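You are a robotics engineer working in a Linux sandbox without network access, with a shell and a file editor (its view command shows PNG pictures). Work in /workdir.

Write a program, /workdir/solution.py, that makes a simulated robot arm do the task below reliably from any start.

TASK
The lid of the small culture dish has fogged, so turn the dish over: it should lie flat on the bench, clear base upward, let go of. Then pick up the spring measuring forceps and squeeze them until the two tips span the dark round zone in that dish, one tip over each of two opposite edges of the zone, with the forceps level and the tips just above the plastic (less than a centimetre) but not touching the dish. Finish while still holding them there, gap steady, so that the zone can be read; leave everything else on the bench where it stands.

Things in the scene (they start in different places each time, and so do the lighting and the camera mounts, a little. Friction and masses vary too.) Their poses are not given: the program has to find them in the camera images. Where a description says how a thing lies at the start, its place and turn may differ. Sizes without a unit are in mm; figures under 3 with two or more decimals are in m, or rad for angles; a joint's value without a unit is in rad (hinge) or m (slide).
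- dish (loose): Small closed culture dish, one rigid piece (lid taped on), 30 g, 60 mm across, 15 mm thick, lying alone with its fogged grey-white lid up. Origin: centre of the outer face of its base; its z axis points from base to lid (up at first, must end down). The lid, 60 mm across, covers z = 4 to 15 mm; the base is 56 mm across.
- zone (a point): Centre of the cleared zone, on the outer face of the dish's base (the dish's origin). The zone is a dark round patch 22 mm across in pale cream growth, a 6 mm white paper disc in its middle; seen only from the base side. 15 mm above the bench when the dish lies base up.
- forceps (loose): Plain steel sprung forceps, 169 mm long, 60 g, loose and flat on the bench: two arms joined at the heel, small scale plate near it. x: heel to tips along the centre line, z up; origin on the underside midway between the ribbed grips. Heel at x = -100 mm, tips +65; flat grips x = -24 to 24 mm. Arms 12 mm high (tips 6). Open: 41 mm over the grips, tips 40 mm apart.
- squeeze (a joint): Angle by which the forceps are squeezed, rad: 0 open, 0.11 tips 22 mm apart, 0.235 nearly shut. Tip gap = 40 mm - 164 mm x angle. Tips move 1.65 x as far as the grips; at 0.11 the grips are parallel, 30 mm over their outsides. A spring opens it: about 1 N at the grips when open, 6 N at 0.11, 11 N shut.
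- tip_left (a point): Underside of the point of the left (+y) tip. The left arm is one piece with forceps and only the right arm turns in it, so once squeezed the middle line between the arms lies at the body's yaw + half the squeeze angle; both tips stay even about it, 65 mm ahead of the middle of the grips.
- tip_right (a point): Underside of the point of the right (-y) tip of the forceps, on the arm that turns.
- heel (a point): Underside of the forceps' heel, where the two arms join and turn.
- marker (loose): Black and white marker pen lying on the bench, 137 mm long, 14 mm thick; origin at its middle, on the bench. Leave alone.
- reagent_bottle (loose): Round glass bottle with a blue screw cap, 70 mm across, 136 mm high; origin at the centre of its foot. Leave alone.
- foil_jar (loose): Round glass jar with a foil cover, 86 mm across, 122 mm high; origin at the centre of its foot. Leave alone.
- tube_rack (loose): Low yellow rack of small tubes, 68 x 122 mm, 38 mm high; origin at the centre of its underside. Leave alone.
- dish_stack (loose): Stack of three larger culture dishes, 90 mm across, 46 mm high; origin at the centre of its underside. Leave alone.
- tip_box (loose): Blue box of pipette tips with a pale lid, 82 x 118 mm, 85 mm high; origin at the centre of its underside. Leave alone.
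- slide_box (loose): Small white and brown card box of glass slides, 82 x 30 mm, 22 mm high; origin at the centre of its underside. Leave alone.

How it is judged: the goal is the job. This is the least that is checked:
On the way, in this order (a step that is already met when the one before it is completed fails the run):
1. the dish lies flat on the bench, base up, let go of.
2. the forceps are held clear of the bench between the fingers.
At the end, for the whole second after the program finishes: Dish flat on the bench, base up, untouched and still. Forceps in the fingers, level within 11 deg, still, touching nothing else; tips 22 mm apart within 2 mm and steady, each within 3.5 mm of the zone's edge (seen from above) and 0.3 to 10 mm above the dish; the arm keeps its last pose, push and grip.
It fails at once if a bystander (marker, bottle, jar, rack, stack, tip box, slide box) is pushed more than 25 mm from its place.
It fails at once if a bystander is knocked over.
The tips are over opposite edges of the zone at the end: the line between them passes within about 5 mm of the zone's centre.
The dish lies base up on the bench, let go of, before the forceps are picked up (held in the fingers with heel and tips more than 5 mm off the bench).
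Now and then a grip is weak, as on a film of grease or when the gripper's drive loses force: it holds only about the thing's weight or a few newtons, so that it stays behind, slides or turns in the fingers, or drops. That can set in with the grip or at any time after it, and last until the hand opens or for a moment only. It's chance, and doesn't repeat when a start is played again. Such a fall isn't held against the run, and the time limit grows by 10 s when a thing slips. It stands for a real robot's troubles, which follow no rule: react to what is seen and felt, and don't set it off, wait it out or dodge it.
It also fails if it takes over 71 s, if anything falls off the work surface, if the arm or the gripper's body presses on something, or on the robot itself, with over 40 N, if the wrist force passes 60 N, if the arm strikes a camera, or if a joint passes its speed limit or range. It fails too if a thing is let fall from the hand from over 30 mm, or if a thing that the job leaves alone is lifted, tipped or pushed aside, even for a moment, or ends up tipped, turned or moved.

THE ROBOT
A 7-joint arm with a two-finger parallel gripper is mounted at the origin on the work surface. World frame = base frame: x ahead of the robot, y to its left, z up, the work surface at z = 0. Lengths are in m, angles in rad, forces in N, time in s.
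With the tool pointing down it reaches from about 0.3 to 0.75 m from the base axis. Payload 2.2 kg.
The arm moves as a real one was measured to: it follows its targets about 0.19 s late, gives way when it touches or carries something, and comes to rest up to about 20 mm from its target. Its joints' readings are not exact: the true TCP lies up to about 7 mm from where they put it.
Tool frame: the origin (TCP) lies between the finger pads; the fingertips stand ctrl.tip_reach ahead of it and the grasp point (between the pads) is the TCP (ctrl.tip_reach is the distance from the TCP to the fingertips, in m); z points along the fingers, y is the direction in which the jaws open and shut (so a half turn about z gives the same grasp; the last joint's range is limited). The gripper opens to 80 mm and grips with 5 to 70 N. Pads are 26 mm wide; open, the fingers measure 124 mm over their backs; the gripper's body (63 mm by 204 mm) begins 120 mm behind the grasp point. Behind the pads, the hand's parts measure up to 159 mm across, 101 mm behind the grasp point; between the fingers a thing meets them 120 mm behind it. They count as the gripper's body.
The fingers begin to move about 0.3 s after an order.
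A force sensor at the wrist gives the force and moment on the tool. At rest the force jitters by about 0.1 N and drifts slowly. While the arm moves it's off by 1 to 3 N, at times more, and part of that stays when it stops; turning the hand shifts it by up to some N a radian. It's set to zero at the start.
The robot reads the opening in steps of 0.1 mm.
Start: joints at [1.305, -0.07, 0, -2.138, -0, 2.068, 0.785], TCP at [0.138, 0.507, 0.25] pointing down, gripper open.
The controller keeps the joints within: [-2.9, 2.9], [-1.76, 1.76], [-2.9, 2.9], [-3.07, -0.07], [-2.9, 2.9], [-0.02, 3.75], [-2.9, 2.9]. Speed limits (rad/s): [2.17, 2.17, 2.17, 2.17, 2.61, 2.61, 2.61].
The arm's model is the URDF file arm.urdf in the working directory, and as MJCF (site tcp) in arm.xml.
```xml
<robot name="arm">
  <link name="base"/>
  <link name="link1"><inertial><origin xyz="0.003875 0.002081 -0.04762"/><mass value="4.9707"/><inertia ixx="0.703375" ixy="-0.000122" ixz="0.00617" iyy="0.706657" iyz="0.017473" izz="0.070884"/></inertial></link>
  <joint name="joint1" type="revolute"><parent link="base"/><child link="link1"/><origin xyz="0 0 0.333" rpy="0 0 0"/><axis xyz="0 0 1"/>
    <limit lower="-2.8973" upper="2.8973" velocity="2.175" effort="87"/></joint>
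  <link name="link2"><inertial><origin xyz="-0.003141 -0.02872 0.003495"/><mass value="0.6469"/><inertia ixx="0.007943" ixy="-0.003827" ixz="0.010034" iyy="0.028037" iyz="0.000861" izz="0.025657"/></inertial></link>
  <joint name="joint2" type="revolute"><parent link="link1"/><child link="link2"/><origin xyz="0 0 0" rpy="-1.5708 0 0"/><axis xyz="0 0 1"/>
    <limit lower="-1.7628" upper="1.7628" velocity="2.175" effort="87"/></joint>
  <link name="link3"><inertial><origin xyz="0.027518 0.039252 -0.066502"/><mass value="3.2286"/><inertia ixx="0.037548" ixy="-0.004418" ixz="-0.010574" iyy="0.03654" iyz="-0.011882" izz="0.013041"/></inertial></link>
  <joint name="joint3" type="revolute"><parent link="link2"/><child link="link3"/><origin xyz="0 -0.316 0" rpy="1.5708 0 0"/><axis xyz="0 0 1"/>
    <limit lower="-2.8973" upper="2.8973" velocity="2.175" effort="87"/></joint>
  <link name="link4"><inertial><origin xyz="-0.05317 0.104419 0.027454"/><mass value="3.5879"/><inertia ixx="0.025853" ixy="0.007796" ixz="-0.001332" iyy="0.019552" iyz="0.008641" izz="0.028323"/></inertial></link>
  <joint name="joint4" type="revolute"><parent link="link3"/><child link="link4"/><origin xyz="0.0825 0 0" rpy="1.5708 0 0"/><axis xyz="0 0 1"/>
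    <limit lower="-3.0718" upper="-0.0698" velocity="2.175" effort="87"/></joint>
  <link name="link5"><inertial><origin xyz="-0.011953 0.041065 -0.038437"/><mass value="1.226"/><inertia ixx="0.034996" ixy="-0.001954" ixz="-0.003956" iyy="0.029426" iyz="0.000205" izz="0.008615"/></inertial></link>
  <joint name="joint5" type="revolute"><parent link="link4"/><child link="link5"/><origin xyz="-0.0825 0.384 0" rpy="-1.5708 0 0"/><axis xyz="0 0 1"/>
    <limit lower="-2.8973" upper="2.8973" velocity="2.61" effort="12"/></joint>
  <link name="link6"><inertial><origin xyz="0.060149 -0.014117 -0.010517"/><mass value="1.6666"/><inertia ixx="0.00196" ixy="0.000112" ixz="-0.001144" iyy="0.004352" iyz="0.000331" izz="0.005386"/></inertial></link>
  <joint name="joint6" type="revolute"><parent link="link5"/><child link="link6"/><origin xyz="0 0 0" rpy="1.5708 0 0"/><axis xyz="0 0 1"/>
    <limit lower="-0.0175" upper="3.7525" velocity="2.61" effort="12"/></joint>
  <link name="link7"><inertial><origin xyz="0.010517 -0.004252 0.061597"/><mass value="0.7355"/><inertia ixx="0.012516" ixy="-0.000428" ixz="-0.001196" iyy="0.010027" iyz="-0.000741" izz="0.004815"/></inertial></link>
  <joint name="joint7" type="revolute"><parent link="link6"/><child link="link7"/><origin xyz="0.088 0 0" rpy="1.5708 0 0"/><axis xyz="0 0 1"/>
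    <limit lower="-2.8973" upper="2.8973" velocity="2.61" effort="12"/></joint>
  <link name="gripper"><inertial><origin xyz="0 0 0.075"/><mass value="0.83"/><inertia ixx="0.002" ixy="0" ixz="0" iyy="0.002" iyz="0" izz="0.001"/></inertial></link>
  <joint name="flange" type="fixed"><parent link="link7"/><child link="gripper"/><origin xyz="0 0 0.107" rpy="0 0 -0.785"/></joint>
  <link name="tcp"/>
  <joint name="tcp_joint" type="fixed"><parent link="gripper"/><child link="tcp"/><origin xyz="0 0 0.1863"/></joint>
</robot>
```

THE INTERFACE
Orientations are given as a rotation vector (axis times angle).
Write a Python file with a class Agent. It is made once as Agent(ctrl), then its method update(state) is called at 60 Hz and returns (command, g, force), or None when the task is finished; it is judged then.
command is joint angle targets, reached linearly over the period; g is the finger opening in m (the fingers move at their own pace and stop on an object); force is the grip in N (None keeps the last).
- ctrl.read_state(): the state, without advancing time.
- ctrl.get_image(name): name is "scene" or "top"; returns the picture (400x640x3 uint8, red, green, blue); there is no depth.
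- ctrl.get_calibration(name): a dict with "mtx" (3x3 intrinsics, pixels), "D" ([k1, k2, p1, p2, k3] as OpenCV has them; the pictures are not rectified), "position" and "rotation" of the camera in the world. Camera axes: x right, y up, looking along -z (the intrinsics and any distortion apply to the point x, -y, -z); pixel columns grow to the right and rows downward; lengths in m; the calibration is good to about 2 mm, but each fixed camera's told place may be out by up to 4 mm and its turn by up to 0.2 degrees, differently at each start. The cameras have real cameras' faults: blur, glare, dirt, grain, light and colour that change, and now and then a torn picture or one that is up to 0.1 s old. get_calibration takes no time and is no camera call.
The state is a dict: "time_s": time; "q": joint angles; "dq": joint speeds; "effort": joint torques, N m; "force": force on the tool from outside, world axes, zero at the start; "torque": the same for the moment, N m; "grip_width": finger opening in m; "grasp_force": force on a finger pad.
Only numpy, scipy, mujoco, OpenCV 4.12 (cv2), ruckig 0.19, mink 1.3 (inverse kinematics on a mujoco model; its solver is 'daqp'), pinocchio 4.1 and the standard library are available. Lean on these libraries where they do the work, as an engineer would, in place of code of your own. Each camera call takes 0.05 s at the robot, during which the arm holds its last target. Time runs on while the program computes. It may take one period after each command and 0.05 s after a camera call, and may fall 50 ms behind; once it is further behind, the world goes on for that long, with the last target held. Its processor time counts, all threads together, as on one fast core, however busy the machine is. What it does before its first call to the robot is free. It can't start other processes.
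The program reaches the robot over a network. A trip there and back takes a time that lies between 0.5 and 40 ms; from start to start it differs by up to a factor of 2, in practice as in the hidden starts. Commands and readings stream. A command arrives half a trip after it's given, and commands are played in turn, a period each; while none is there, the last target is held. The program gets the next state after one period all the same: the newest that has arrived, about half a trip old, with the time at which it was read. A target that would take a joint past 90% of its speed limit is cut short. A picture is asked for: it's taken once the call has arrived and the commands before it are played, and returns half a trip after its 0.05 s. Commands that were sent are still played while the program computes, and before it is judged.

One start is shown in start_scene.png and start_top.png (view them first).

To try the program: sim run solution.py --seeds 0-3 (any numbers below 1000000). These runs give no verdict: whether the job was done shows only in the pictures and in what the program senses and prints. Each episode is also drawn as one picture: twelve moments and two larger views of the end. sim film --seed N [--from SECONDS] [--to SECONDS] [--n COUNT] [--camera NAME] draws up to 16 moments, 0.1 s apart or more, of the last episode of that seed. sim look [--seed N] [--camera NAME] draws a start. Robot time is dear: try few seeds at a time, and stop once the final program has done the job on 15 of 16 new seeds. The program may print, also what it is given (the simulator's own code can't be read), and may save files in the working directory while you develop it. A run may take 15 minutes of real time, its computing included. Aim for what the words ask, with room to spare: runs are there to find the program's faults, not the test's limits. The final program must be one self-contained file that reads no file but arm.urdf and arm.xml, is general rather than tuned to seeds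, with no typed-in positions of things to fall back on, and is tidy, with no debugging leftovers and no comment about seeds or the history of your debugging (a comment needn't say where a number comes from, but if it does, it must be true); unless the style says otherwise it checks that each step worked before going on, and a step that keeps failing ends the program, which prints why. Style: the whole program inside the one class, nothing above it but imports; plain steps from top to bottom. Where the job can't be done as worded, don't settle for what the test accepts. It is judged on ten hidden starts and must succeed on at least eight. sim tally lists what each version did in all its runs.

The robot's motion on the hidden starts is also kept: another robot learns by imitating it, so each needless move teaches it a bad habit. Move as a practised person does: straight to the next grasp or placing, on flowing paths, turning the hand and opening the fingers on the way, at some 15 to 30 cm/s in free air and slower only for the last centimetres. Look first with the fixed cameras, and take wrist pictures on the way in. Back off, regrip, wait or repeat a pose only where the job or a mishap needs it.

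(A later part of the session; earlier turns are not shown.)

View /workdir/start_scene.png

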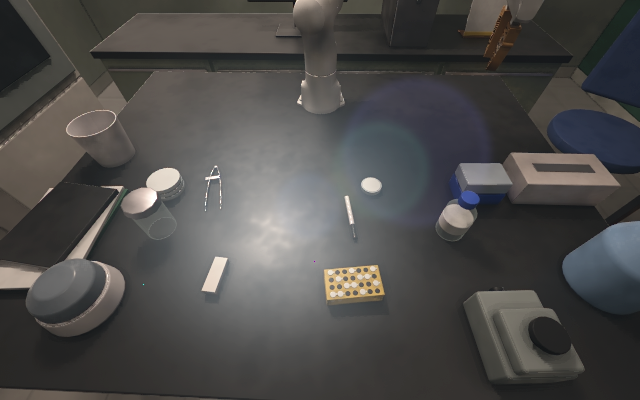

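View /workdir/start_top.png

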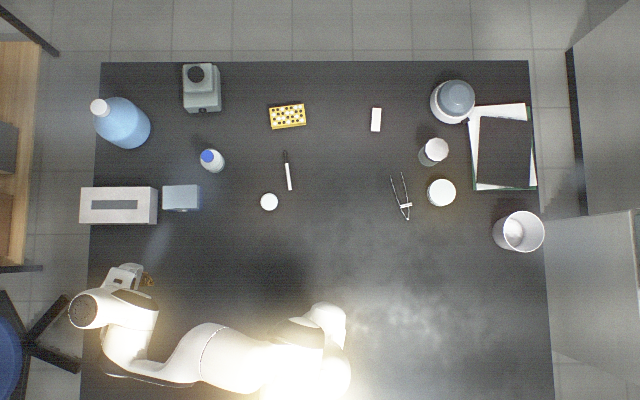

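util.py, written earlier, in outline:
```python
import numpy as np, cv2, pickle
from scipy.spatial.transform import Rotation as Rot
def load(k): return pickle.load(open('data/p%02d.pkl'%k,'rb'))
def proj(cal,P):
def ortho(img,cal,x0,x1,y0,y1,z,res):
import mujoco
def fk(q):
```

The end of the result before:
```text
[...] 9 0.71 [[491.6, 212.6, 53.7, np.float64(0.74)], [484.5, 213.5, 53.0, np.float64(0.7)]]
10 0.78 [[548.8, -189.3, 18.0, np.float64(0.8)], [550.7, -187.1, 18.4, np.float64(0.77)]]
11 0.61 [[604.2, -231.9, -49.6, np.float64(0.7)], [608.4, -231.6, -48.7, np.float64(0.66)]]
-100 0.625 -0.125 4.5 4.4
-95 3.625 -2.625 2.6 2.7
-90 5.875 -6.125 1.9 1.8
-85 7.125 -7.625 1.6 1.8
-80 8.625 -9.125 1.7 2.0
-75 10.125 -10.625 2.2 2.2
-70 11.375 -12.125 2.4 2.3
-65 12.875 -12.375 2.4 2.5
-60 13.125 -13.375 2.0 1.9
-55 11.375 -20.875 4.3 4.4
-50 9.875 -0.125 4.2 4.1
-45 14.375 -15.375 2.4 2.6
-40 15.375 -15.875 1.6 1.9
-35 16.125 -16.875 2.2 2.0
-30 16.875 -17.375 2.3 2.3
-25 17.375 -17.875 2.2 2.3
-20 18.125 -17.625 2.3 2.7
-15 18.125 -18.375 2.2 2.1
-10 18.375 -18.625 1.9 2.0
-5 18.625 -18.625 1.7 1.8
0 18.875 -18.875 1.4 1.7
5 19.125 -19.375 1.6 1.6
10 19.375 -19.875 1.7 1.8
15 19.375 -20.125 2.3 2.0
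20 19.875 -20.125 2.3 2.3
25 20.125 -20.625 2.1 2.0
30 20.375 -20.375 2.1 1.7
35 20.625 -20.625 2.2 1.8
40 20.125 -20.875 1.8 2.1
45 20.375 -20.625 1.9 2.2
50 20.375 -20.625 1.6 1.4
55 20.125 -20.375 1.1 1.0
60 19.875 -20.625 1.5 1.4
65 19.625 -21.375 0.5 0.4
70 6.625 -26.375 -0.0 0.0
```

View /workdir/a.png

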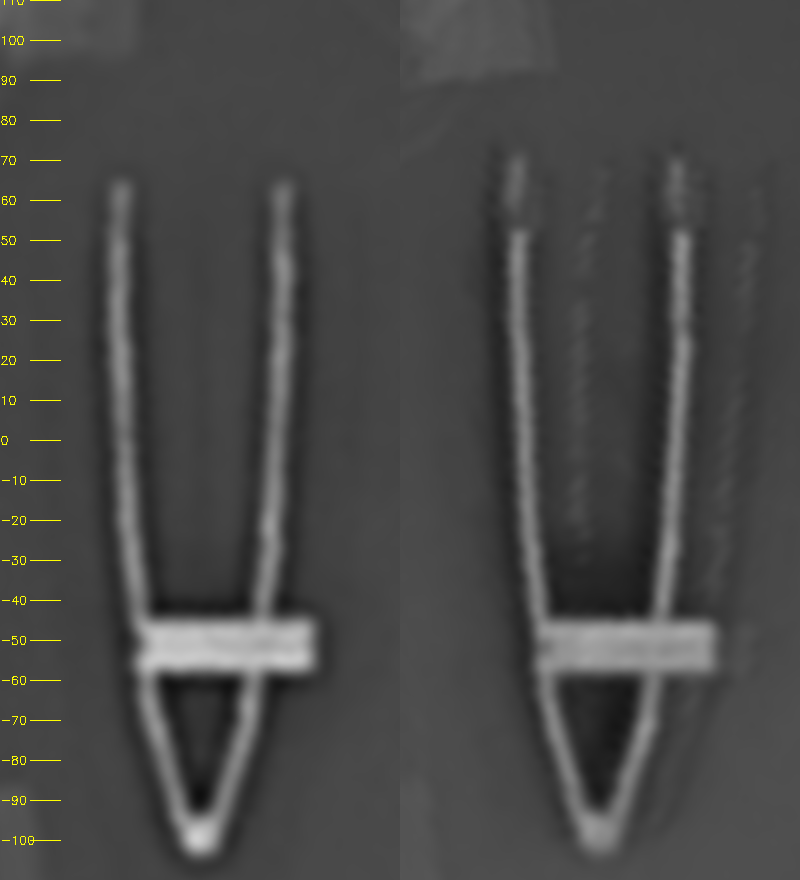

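```bash
cd /workdir; cat > solution.py <<'E'
import cv2
import mink
import mujoco
import numpy as np
import ruckig
from scipy.optimize import minimize
from scipy.spatial.transform import Rotation


class Agent:
    DT = 1 / 60
    DELAY = 7
    STIFFNESS = np.array([40, 30, 50, 25, 35, 25, 10.0])
    DAMPING = np.array([5.4, 7.1, 5.5, 6.0, 3.5, 2.5, 1.4])
    FLANGE_STIFFNESS = np.array([400, 400, 400, 15, 15, 15.0])
    FLANGE_DAMPING = np.array([37, 37, 37, 2, 2, 2.0])
    FRICTION = np.array([0.72, 0.88, 0.75, 0.70, 0.75, 0.60, 0.36])
    EXTRA_WEIGHT, EXTRA_MOMENT = 3.6, np.array([0.066, -0.069, 0.457])

    TIP = 0.0075
    LEAN = np.pi / 4
    OPEN = 0.08
    CREEP = 0.018
    GRIP_X = -0.008
    AREA = (0.20, 0.85, -0.55, 0.55)

    def __init__(self, ctrl):
        cv2.setNumThreads(1)
        self.ctrl = ctrl
        self.model = mujoco.MjModel.from_xml_path("arm.xml")
        self.data = mujoco.MjData(self.model)
        self.config = mink.Configuration(self.model)
        self.reach_task = mink.FrameTask("tcp", "site", 1.0, 0.3)
        self.elbow_task = mink.PostureTask(self.model, [0, 0, 0.01, 0, 0, 0, 0])
        self.elbow_task.set_target(np.zeros(7))
        self.forceps_templates = [(yaw, self.bandpass(self.draw_forceps(yaw, 0.003, 75), 0.003))
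                                  for yaw in np.radians(np.arange(-180, 180, 5))]
        self.ahead = ctrl.tip_reach - self.TIP
        self.cameras = {name: ctrl.get_calibration(name) for name in ("top", "scene")}
        for camera in self.cameras.values():
            camera["axes"] = Rotation.from_rotvec(camera["rotation"]).as_matrix() * [1, -1, -1]
        self.state = ctrl.read_state()
        self.q = np.array(self.state["q"])
        self.pose = self.felt_pose(0.0)
        self.history = [self.q] * (self.DELAY + 3)
        self.trim = np.zeros(7)
        self.gap, self.force = self.OPEN, 20.0
        self.bench = 0.0
        self.steps = self.job()

    def update(self, state):
        self.state = state
        try:
            next(self.steps)
        except StopIteration:
            return None
        return self.servo(), self.gap, self.force

    def note(self, *a):
        pass

    def job(self):
        views = self.look()
        dish = self.find_dish(views)
        forceps = self.find_forceps(views)
        self.map_obstacles(views["top"], dish, forceps)
        station = self.choose_station(views["scene"], dish)
        yaw, side = self.choose_dish_grasp(dish)
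        self.note('found', dish, forceps, station, yaw, side)
        corner = self.TIP * np.sqrt(2)
        yield from self.travel([*dish, corner, yaw, side * self.LEAN], arrive=0.03, creep=0.012)
        self.bench = self.pose[2] - corner
        self.note('touch dish', self.pose)
        yield from self.grip(0.05)
        self.note('gripped', self.state['grip_width'], self.state['grasp_force'])
        yield from self.travel([*station, self.bench + 0.03, np.pi / 2, -side * self.LEAN], arrive=0.015, creep=0.01, load='dish')
        self.note('stood', self.pose)
        yield from self.grip(self.OPEN)
        self.note('released')
        shift = 0.014 - 2 * corner
        yield from self.swing([self.pose[0], self.pose[1] + side * shift, self.bench + 0.03, np.pi / 2, side * self.LEAN])
        yield from self.settle()
        self.note('swung')
        yield from self.grip(0.05)
        self.note('gripped', self.state['grip_width'], self.state['grasp_force'])
        yield from self.travel([*self.pose[:2], self.bench + corner + 0.001, np.pi / 2, -side * self.LEAN], leave=0.002, arrive=0.008, creep=0.006, load='dish', arc=0.012)
        self.note('laid', self.pose)
        zone = self.pose[:2].copy()
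        yield from self.grip(self.OPEN)
        self.note('released')
        x, y, yaw = forceps
        grasp = np.array([x + self.GRIP_X * np.cos(yaw), y + self.GRIP_X * np.sin(yaw), self.bench + self.TIP, yaw, 0])
        yield from self.travel(grasp, arrive=0.025, creep=0.008, gap=0.06)
        floor = self.pose[2]
        self.note('touch forceps', self.pose)
        yield from self.grip(0.03)
        self.note('squeezed', self.state['grip_width'], self.state['grasp_force'])
        yaw = np.arctan2(*(self.cameras['scene']['position'][:2] - zone)[::-1])
        hold = zone - (0.065 - self.GRIP_X) * np.array([np.cos(yaw), np.sin(yaw)])
        yield from self.travel([*hold, floor + 0.0202, yaw, 0], arrive=0.012, load='forceps')
        yield from self.settle()
        self.note('final', self.pose, self.felt_pose(yaw), self.state['grip_width'], self.state['grasp_force'])

    # ---- motion

    def grip(self, gap):
        self.gap = gap
        yield from self.wait(0.4)
        widths = []
        while len(widths) < 8 or (np.ptp(widths[-8:]) > 0.0002 and len(widths) < 90):
            widths.append(self.state["grip_width"])
            yield

    def wait(self, seconds):
        for _ in range(round(seconds / self.DT)):
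            yield

    def settle(self):
        yield from self.wait(self.DELAY * self.DT)
        for _ in range(60):
            error = self.felt_pose(self.pose[3]) - self.pose
            if np.linalg.norm(error[:3]) < 0.0008 and np.abs(self.state["dq"]).max() < 0.01:
                return
            yield

    def profile(self, distance, speed, acceleration, end_speed=0.0):
        request, path = ruckig.InputParameter(1), ruckig.Trajectory(1)
        request.current_position, request.target_position = [0.0], [max(distance, 1e-6)]
        request.target_velocity, request.max_velocity = [end_speed], [speed]
        request.max_acceleration, request.max_jerk = [acceleration], [6 * acceleration]
        ruckig.Ruckig(1).calculate(request, path)
        return np.array([path.at_time(t)[0][0] for t in np.arange(path.duration, 0, -self.DT)[::-1]])

    def progress(self, start, goal):
        q, joints = self.q, []
        for pose in np.linspace(start, goal, 11):
            q = self.solve(pose, q, 3)
            joints.append(q)
        turn = 10 * np.abs(np.diff(joints, axis=0)) / [1.2, 1.2, 1.2, 1.2, 1.9, 1.9, 1.9]
        seconds = max(np.linalg.norm(goal[:3] - start[:3]) / 0.28, turn.max())
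        return self.profile(1.0, 1 / max(seconds, 0.05), 2.2 / max(seconds, 0.1))

    def swing(self, goal):
        start, goal = self.pose, np.array(goal)
        for share in self.progress(start, goal):
            yield self.aim(start + share * (goal - start))

    def travel(self, goal, leave=0.015, arrive=0.02, creep=0.0, load=None, gap=None, arc=0.03):
        start, goal = self.pose, np.array(goal, float)
        lowest = max(start[2] + (leave + arc) * (start[2] < 0.1), goal[2] + arrive + arc)
        along = self.progress(start, np.r_[goal[:2], max(goal[2], 0.05), goal[3:]])
        best = None
        for apex in lowest + np.array([0, 0.02, 0.05, 0.09, 0.14]):
            rise = self.profile(apex - start[2], 0.22, 0.7)
            depth = apex - goal[2] - creep
            for slow in (1.0, 0.5):
                sink = self.profile(depth, 0.2 * slow, 0.5 * slow, self.CREEP * (creep > 0))
                first = np.searchsorted(rise, leave) if start[2] < 0.1 else 0
                second = max(0, first + len(along) - np.searchsorted(sink, apex - goal[2] - arrive))
                ticks = np.arange(second + len(sink))
                path = start + np.outer(np.interp(ticks - first, np.arange(len(along)), along, left=0), goal - start)
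                path[:, 2] = (start[2] + np.interp(ticks, np.arange(len(rise)), rise)
                              - np.interp(ticks - second, np.arange(len(sink)), sink, left=0))
                cost = self.crowding(path[::8], load).sum() + 4 * apex + 0.1 * slow
                if best is None or cost < best[0]:
                    best = cost, path
        path = best[1]
        if creep:
            down = np.arange(1, (creep + 0.012) / self.CREEP / self.DT) * self.CREEP * self.DT
            path = np.r_[path, path[-1] - np.outer(down, [0, 0, 1, 0, 0])]
        pushes = []
        for tick, pose in enumerate(path):
            yield self.aim(pose)
            if gap and tick == len(path) // 3:
                self.gap = gap
            pushes.append(self.state["force"][2])
            if creep and tick > len(path) // 2 and pose[2] < goal[2] + arrive:
                push = np.mean(pushes[-3:]) - np.median(pushes[-25:-6])
                if push > (2.0 if pose[2] < goal[2] + creep else 5.0):
                    self.aim(np.r_[pose[:2], self.felt_pose(pose[3])[2], pose[3:]], jump=True)
                    return True
        return False

    @staticmethod
    def hand_axes(pose):
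        pose = np.asarray(pose)
        angles = np.stack([pose[..., 3], np.full(pose.shape[:-1], np.pi), pose[..., 4]], -1)
        return Rotation.from_euler("ZXY", angles).as_matrix()

    def solve(self, pose, q, rounds):
        axes = self.hand_axes(pose)
        self.reach_task.set_target(mink.SE3.from_rotation_and_translation(
            mink.SO3.from_matrix(axes), pose[:3] - self.ahead * axes[:, 2]))
        self.config.update(q)
        for _ in range(rounds):
            step = mink.solve_ik(self.config, [self.reach_task, self.elbow_task], 1.0, "daqp", 1e-5)
            self.config.integrate_inplace(step, 1.0)
        return self.config.q.copy()

    def aim(self, pose, jump=False):
        self.pose = np.array(pose, float)
        self.q = self.solve(self.pose, self.q, 2)
        if jump:
            self.history = [self.q] * len(self.history)

    def felt_pose(self, near_yaw):
        self.data.qpos[:] = self.state["q"]
        mujoco.mj_kinematics(self.model, self.data)
        axes = self.data.site("tcp").xmat.reshape(3, 3)
        yaw = near_yaw + (np.arctan2(axes[0, 1], -axes[1, 1]) - near_yaw + np.pi) % (2 * np.pi) - np.pi
        return np.r_[self.data.site("tcp").xpos + self.ahead * axes[:, 2], yaw, np.arctan2(axes[2, 0], -axes[2, 2])]

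    def servo(self):
        self.history = self.history[1:] + [self.q]
        speed = (self.history[-1] - self.history[-2]) / self.DT
        acceleration = (self.history[-1] - 2 * self.history[-2] + self.history[-3]) / self.DT ** 2
        error = self.history[-1 - self.DELAY] - self.state["q"]
        self.data.qpos[:] = self.q
        mujoco.mj_forward(self.model, self.data)
        hand, jacobian, inertial = self.data.body("gripper"), np.zeros((6, 7)), np.zeros(7)
        mujoco.mj_jacBody(self.model, self.data, jacobian[:3], jacobian[3:], hand.id)
        mujoco.mj_mulM(self.model, self.data, inertial, np.clip(acceleration, -5, 5))
        stiffness = np.diag(self.STIFFNESS) + jacobian.T * self.FLANGE_STIFFNESS @ jacobian
        damping = np.diag(self.DAMPING) + jacobian.T * self.FLANGE_DAMPING @ jacobian
        weight = np.r_[0, 0, self.EXTRA_WEIGHT, np.cross(hand.xmat.reshape(3, 3) @ self.EXTRA_MOMENT, [0, 0, 1])]
        calm = np.exp(-np.abs(self.history[-1] - self.history[0]).max() / 0.04)
        self.trim += self.DT * (2.5 * calm * self.STIFFNESS * error - (1 - calm) * self.trim)
        self.trim = np.clip(self.trim, -0.6 * self.FRICTION, 0.6 * self.FRICTION)
        friction = 0.9 * self.FRICTION * np.tanh(speed / 0.004 + calm * error / 0.001)
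        torque = damping @ speed + inertial + jacobian.T @ weight + friction + self.trim
        return self.q + np.linalg.solve(stiffness, torque) + 0.4 * calm * error

    # ---- planning

    def map_obstacles(self, picture, dish, forceps):
        cell = 0.004
        plan = self.flatten(picture, "top", 0.0, cell).clip(0, 255).astype(np.uint8)
        plan = cv2.GaussianBlur(plan, (0, 0), 0.8)
        contrast = (plan.astype(float) - cv2.medianBlur(plan, 61)).max(2)
        edges = cv2.morphologyEx(plan, cv2.MORPH_GRADIENT, np.ones((3, 3))).max(2)
        level = np.percentile(edges, 99)
        bright = (contrast > 0.4 * level).astype(np.uint8)
        things = bright | (edges > max(0.14 * level, 2.5 * np.median(edges))).astype(np.uint8)
        bright[plan[..., :2].min(2) > plan[..., 2] + 0.12 * level] = 0
        for mask in (bright, things):
            cv2.circle(mask, self.to_cell(dish, cell).round().astype(int), round(0.045 / cell), 0, -1)
        tall = cv2.morphologyEx(bright, cv2.MORPH_OPEN, cv2.getStructuringElement(cv2.MORPH_ELLIPSE, (12, 12)))
        tall = cv2.dilate(tall, np.ones((5, 5)))
        things = cv2.morphologyEx(things, cv2.MORPH_OPEN, np.ones((2, 2)))
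        for mask in (tall, things):
            mask[int(self.to_cell(np.array([0.3, 0]), cell)[1]):] = 0
        self.obstacles = [(height, cv2.distanceTransform(1 - mask, cv2.DIST_L2, 5) * cell)
                          for height, mask in ((0.04, things), (0.14, tall))]

    def to_cell(self, xy, cell):
        return np.stack([self.AREA[3] - xy[..., 1], self.AREA[1] - xy[..., 0]], -1) / cell

    def crowding(self, poses, load=None):
        half = self.gap / 2
        balls = [(0, s * (half + out), -back, r) for s in (1, -1)
                 for out, back, r in ((0.004, 0, 0.008), (0.012, 0.04, 0.016), (0.02, 0.085, 0.02))]
        balls += [(0, y, -0.16, 0.036) for y in (-0.07, -0.025, 0.025, 0.07)]
        balls += [(0, 0, -back, 0.055) for back in (0.23, 0.30, 0.37)]
        if load == "dish":
            balls += [(0, 0, 0, 0.03)]
        if load == "forceps":
            balls += [(x, 0, 0, 0.012) for x in (-0.09, -0.045, 0.035, 0.07)]
        balls, poses = np.array(balls), np.array(poses)
        centres = poses[:, None, :3] + np.einsum("nij,bj->nbi", self.hand_axes(poses), balls[:, :3])
        eye, cost = self.cameras["top"]["position"], 0
        for height, distances in self.obstacles:
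            room = np.inf
            for z in (np.minimum(centres[..., 2:], height), height):
                seen = self.to_cell(eye[:2] + (centres[..., :2] - eye[:2]) * eye[2] / (eye[2] - z), 0.004)
                room = np.minimum(room, cv2.remap(distances, seen.astype(np.float32), None, cv2.INTER_LINEAR,
                                                  borderMode=cv2.BORDER_REPLICATE))
            room = np.hypot(room, np.maximum(centres[..., 2] - height, 0)) - balls[:, 3]
            cost = cost + (np.maximum(1 - room / 0.03, 0) ** 2).max(1)
        return cost

    def choose_station(self, picture, dish):
        spots = np.array([(x, y) for x in np.arange(0.38, 0.56, 0.015) for y in np.arange(-0.15, 0.151, 0.025)])
        cost = np.linalg.norm(spots - dish, axis=1) + 2 * np.abs(spots[:, 0] - 0.47)
        for offset, rest, load in ((0, (0.012, np.pi / 2, self.LEAN), "dish"), (0, (0.012, np.pi / 2, -self.LEAN), "dish"),
                                   (0.073, (0.028, 0, 0), "forceps")):
            cost += 2 * self.crowding(np.c_[spots - [offset, 0], np.tile(rest, (len(spots), 1))], load)
        pixels = self.project("scene", np.c_[spots - [0.02, 0], np.zeros(len(spots))]).astype(int)
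        glare = cv2.blur(picture.mean(2), (31, 31))[pixels[:, 1], pixels[:, 0]]
        cost += 0.4 * np.maximum((glare - 130) / 100, 0)
        return spots[cost.argmin()]

    def choose_dish_grasp(self, dish):
        bearing, best = np.arctan2(dish[1], dish[0]), (np.inf,)
        for side in (1, -1):
            q = np.array([bearing, 0.3, 0, -2.0, 0.7 * side, 2.3, -0.4 - 0.8 * side])
            for yaw in bearing + np.pi / 2 + side * np.radians([30, 15, 0, -15, -30, -45, -60]):
                pose = np.r_[dish, 0.012, yaw, side * self.LEAN]
                q = self.solve(pose, q, 6)
                margin = np.minimum(q - self.model.jnt_range[:, 0], self.model.jnt_range[:, 1] - q).min()
                if margin > 0.2 and q[3] < -0.7 and q[5] < 2.9 and np.linalg.norm(self.reach_task.compute_error(self.config)) < 0.002:
                    cost = self.crowding([pose])[0] + 0.1 * abs(yaw - np.pi / 2) + 0.02 * np.abs(q - self.q).sum() - 0.4 * side * dish[1]
                    best = min(best, (cost, yaw, side))
        return best[1:]

    # ---- vision

    def look(self, names=("top", "scene"), count=3):
        return {name: np.median([self.ctrl.get_image(name) for _ in range(count)], 0).astype(np.float32) for name in names}

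    def project(self, name, points):
        camera = self.cameras[name]
        local = (points - camera["position"]) @ camera["axes"]
        xy = local[..., :2] / local[..., 2:]
        r2 = (xy ** 2).sum(-1, keepdims=True)
        xy = xy * (1 + r2 * (camera["D"][0] + r2 * (camera["D"][1] + r2 * camera["D"][4])))
        return xy * np.diag(camera["mtx"])[:2] + camera["mtx"][:2, 2]

    def flatten(self, picture, name, height, cell):
        x, y = np.meshgrid(np.arange(self.AREA[1], self.AREA[0], -cell), np.arange(self.AREA[3], self.AREA[2], -cell), indexing="ij")
        pixels = self.project(name, np.stack([x, y, np.full_like(x, height)], -1))
        return cv2.remap(picture, pixels.astype(np.float32), None, cv2.INTER_LINEAR, borderMode=cv2.BORDER_REPLICATE)

    @staticmethod
    def bandpass(picture, cell):
        return cv2.GaussianBlur(picture, (0, 0), 0.002 / cell) - cv2.GaussianBlur(picture, (0, 0), 0.007 / cell)

    ARM = np.array([(-99, 0), (-90, 6), (-68, 12), (-45, 15), (-24, 17.7), (24, 20.2), (45, 20.5), (65, 20.3)]) / 1000
    PLATE = np.array([(-58, 15), (-45.5, 15), (-45.5, -28.5), (-58, -28.5)]) / 1000

    def draw_forceps(self, yaw, cell, size):
        picture = np.zeros((4 * size, 4 * size), np.float32)
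        turn = np.array([[-np.sin(yaw), -np.cos(yaw)], [-np.cos(yaw), np.sin(yaw)]]) * 4 / cell
        arms = [np.int32(np.round(self.ARM * [1, s] @ turn + 2 * size - 0.5)) for s in (1, -1)]
        cv2.polylines(picture, arms, False, 0.6, round(0.012 / cell))
        cv2.fillConvexPoly(picture, np.int32(np.round(self.PLATE @ turn + 2 * size - 0.5)), 1.0)
        return cv2.resize(picture, (size, size), interpolation=cv2.INTER_AREA)

    def find_forceps(self, views):
        cell = 0.003
        plan = self.bandpass(self.flatten(views["top"].mean(2), "top", 0.012, cell), cell)
        best = (-1,)
        for yaw, template in self.forceps_templates:
            _, score, _, (u, v) = cv2.minMaxLoc(cv2.matchTemplate(plan, template, cv2.TM_CCOEFF_NORMED))
            best = max(best, (score, self.AREA[1] - (v + 37) * cell, self.AREA[3] - (u + 37) * cell, yaw))
        return np.array(best[1:])

    def find_dish(self, views):
        cell = 0.003
        radius = np.hypot(*np.mgrid[-14:15, -14:15]) * cell
        template = self.bandpass(np.float32(np.clip((0.03 - radius) / cell + 0.5, 0, 1)), cell)
        score = sum(cv2.matchTemplate(self.bandpass(self.flatten(views[name].mean(2), name, 0.013, cell), cell), template, cv2.TM_CCOEFF_NORMED)
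                    for name in views)
        _, _, _, (u, v) = cv2.minMaxLoc(score)
        return np.array([self.AREA[1] - (v + 14) * cell, self.AREA[3] - (u + 14) * cell])
E
cat > off.py <<'E'
from util import *
import solution,time,sys
class C:
    tip_reach=.019
    def __init__(s,d): s.d=d; s.i=0
    def get_calibration(s,n): return dict(s.d[n+'_cal'])
    def get_image(s,n): s.i+=1; return s.d[n][s.i%len(s.d[n])]
    def read_state(s): return dict(q=np.array([1.305,-0.0677,0,-2.1447,0,2.0675,.785]))
if __name__=='__main__':
  np.set_printoptions(precision=3,suppress=True); o=[]
  for k in range(12):
    a=solution.Agent(C(load(k))); t=[time.time()]; v=a.look(); t+=[time.time()]; d=a.find_dish(v); t+=[time.time()]; f=a.find_forceps(v); t+=[time.time()]; a.map_obstacles(v['top'],d,f); st=a.choose_station(v['scene'],d); t+=[time.time()]; yaw,side=a.choose_dish_grasp(d); t+=[time.time()]
    print(k,d,f,st,round(np.degrees(yaw)),side,np.diff(t))
    im=a.flatten(v['top'],'top',0,.004).astype(np.uint8); im[a.obstacles[0][1]==0,1]=255; im[a.obstacles[1][1]==0]=(255,0,0); im=cv2.resize(im,None,fx=2,fy=2)
    P=lambda p:tuple((a.to_cell(np.array(p),.002)).astype(int))
    cv2.circle(im,P(st),15,(255,255,0)); cv2.line(im,P(d),P(d-side*.2*np.array([np.cos(yaw),np.sin(yaw)])),(0,0,255),2); o.append(im)
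  cv2.imwrite('a.png',np.vstack([np.hstack(o[i:i+3]) for i in range(0,12,3)])[...,::-1])
E
python off.py
```

View /workdir/a.png

```text
0 [ 0.454 -0.098] [0.571 0.295 0.262] [ 0.47  -0.075] 93 -1 [0.028 0.017 0.068 0.014 0.013]
1 [0.52 0.07] [ 0.589 -0.197  0.087] [0.47  0.075] 98 1 [0.031 0.013 0.071 0.016 0.016]
2 [0.61  0.127] [ 0.583 -0.248 -1.047] [0.47  0.125] 117 1 [0.043 0.016 0.082 0.016 0.015]
3 [ 0.538 -0.248] [ 0.436  0.208 -0.349] [ 0.485 -0.05 ] 80 -1 [0.042 0.014 0.069 0.014 0.013]
4 [0.589 0.247] [ 0.499 -0.197 -0.262] [0.47  0.125] 98 1 [0.032 0.014 0.068 0.013 0.013]
5 [ 0.472 -0.071] [ 0.562  0.127 -0.698] [ 0.47  -0.025] 81 -1 [0.039 0.014 0.075 0.016 0.015]
6 [0.661 0.073] [ 0.574 -0.182 -0.262] [0.56  0.025] 96 -1 [0.049 0.017 0.081 0.016 0.014]
7 [ 0.484 -0.224] [0.526 0.319 0.698] [0.455 0.1  ] 110 -1 [0.037 0.013 0.069 0.014 0.013]
8 [0.547 0.256] [ 0.463 -0.251 -0.087] [0.47 0.05] 85 1 [0.032 0.014 0.071 0.014 0.013]
9 [ 0.607 -0.062] [0.493 0.214 0.96 ] [ 0.47 -0.05] 84 -1 [0.052 0.017 0.084 0.017 0.016]
10 [0.661 0.229] [ 0.55  -0.188  0.349] [0.44 0.05] 94 1 [0.05  0.017 0.076 0.014 0.012]
11 [0.529 0.124] [ 0.604 -0.233 -0.873] [0.425 0.025] 88 1 [0.031 0.014 0.071 0.014 0.013]
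```

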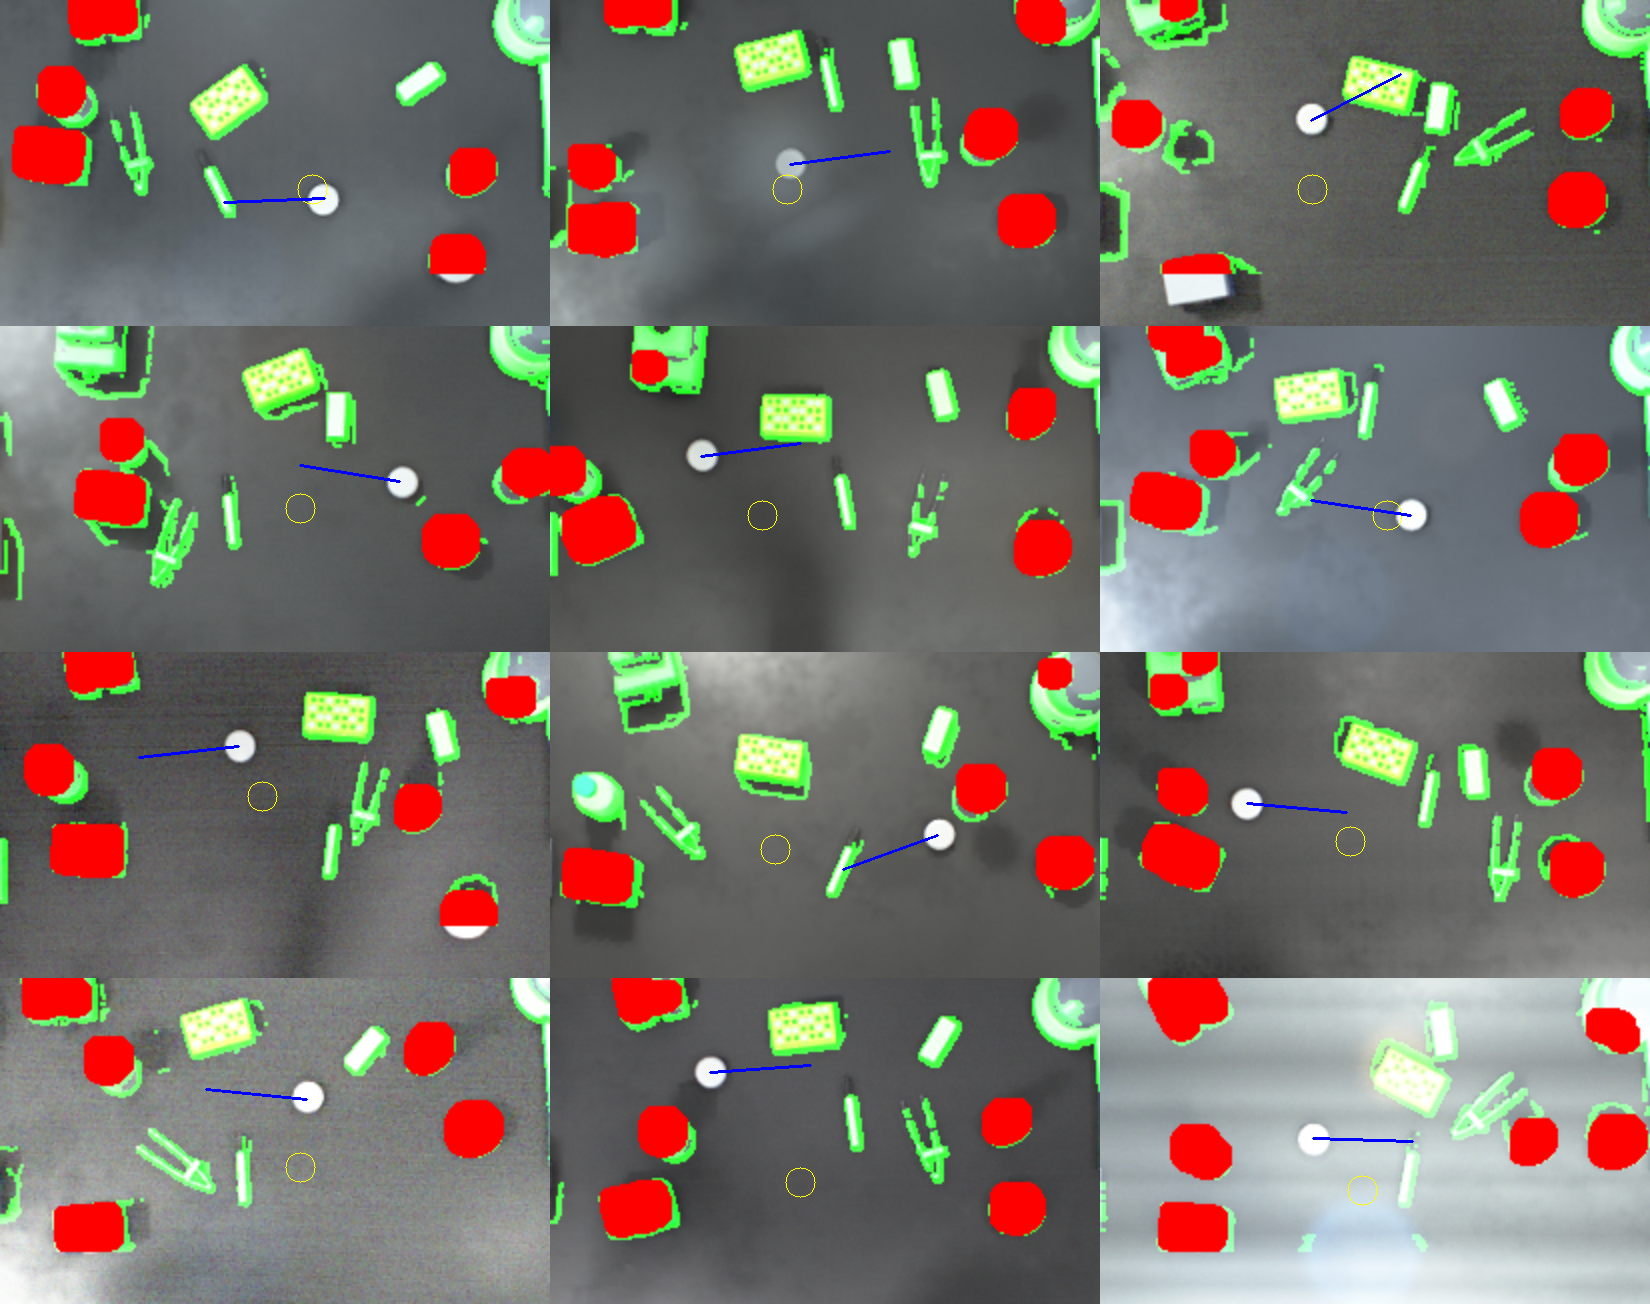

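```bash
cd /workdir; mkdir -p logs; cat > devtail.py <<'E'

import pickle, time, traceback
Base = Agent
class Agent(Base):
    SNAP = ('touch dish','stood','swung','laid','touch forceps','final')
    def __init__(s, ctrl):
        s.log=[]; s.notes=[]; s.snaps=[]; s.pics=[]
        super().__init__(ctrl)
        np.set_printoptions(precision=4, suppress=True, linewidth=200)
    def look(s,*a,**k):
        v=super().look(*a,**k); s.pics.append((s.state,s.pose.copy(),{n:v[n].astype(np.uint8) for n in v})); return v
    def note(s,*a):
        print('%.1f'%s.state['time_s'],*a)
        if a[0] in s.SNAP: s.want=a[0]
    want=None
    def update(s, st):
        try: r=super().update(st)
        except Exception: traceback.print_exc(); print(traceback.format_exc()); r=None
        if s.want:
            s.snaps.append((s.want,st,s.pose.copy(),{n:[s.ctrl.get_image(n) for i in range(3 if s.want=='final' else 1)] for n in ('scene','top')})); s.want=None
        if r is None:
            name='logs/%d.pkl'%int(abs(s.cameras['top']['position'][0])*1e6)
            print(name); pickle.dump(dict(log=s.log,snaps=s.snaps,cams=s.cameras,pics=s.pics),open(name,'wb'))
        else: s.log.append((st,r[0],s.q,s.pose,s.gap))
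        return r
E
cat > go.sh <<'E'
cat solution.py devtail.py > dev.py; sim run dev.py --seeds $1 $2
E
cat > show.py <<'E'
from util import *
import sys
L=pickle.load(open(sys.argv[1],'rb')); log=L['log']
t=np.array([l[0]['time_s'] for l in log]); q=np.array([l[0]['q'] for l in log]); c=np.array([l[2] for l in log]); cmd=np.array([l[1] for l in log])
p=np.array([fk(x)[0] for x in q]); cd=np.r_[[c[0]]*7,c[:-7]]; pd=np.array([fk(x)[0] for x in cd])
plot([('p',t,p),('speed',t,np.linalg.norm(np.gradient(p,axis=0),axis=1).clip(0,.01)*60),('dq',t,[l[0]['dq'] for l in log]),('q err mrad',t,1e3*(q-cd).clip(-.02,.02)),('p err mm',t,1e3*(p-pd).clip(-.008,.008)),('F',t,[l[0]['force'] for l in log]),('g/gf',t,[[l[0]['grip_width']*500,l[4]*500,l[0]['grasp_force']] for l in log])],'pl.png',W=1900,H=200)
o=[]
for n,st,pose,ims in L['snaps']:
    r=[]
    for cam in ('scene','top'):
        cl=L['cams'][cam]; u,v=proj(cl,pose[:3]).astype(int); u0,v0=u-35,v-40
        z=cv2.resize(ims[cam][0][v0:v0+80,u0:u0+70],None,fx=4.5,fy=4.5,interpolation=cv2.INTER_CUBIC); w=(proj(cl,pose[:3])-[u0,v0]+.5)*4.5; cv2.circle(z,tuple(w.astype(int)),2,(255,0,0),-1); r.append(z)
    o.append(np.vstack(r))
if o: cv2.imwrite('a.png',np.hstack(o)[...,::-1])
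E
sh go.sh 1 --film; python show.py $(ls -t logs/*|head -1)
```

View /workdir/pl.png

View /workdir/a.png

```text
seed 1: ran (28.2 s, 0.12 s of it while the program computed)
  peaks (forces smoothed over 0.04 s; joint_speed as a share of its limit): {'wrist_N': 4.65, 'joint_speed': 0.75}
  printed:
    0.0 found [ 0.454 -0.098] [0.571  0.295  0.2618] [ 0.47  -0.075] 1.6199986231062815 -1
    4.7 touch dish [ 0.454  -0.098   0.0148  1.62   -0.7854]
    5.7 gripped 0.05611800000000001 20.17988288993365
    9.1 stood [ 0.47   -0.075   0.0366  1.5708  0.7854]
    10.1 released
    12.9 swung
    13.8 gripped 0.05696400000000001 19.999988079071045
    17.1 laid [ 0.47   -0.0678  0.0124  1.5708  0.7854]
    18.1 released
    22.4 touch forceps [0.5633 0.2929 0.0215 0.2618 0.    ]
    23.5 squeezed 0.030033000000000004 0.0
    26.4 final [ 0.398  -0.0799  0.0417  0.167  -0.    ] [ 0.3982 -0.0793  0.0421  0.1677 -0.0009] 0.030033000000000004 0.0
    logs/238775.pkl
seed 1 drawn, picture: /workdir/pics/film_14_1.png
1 run
```

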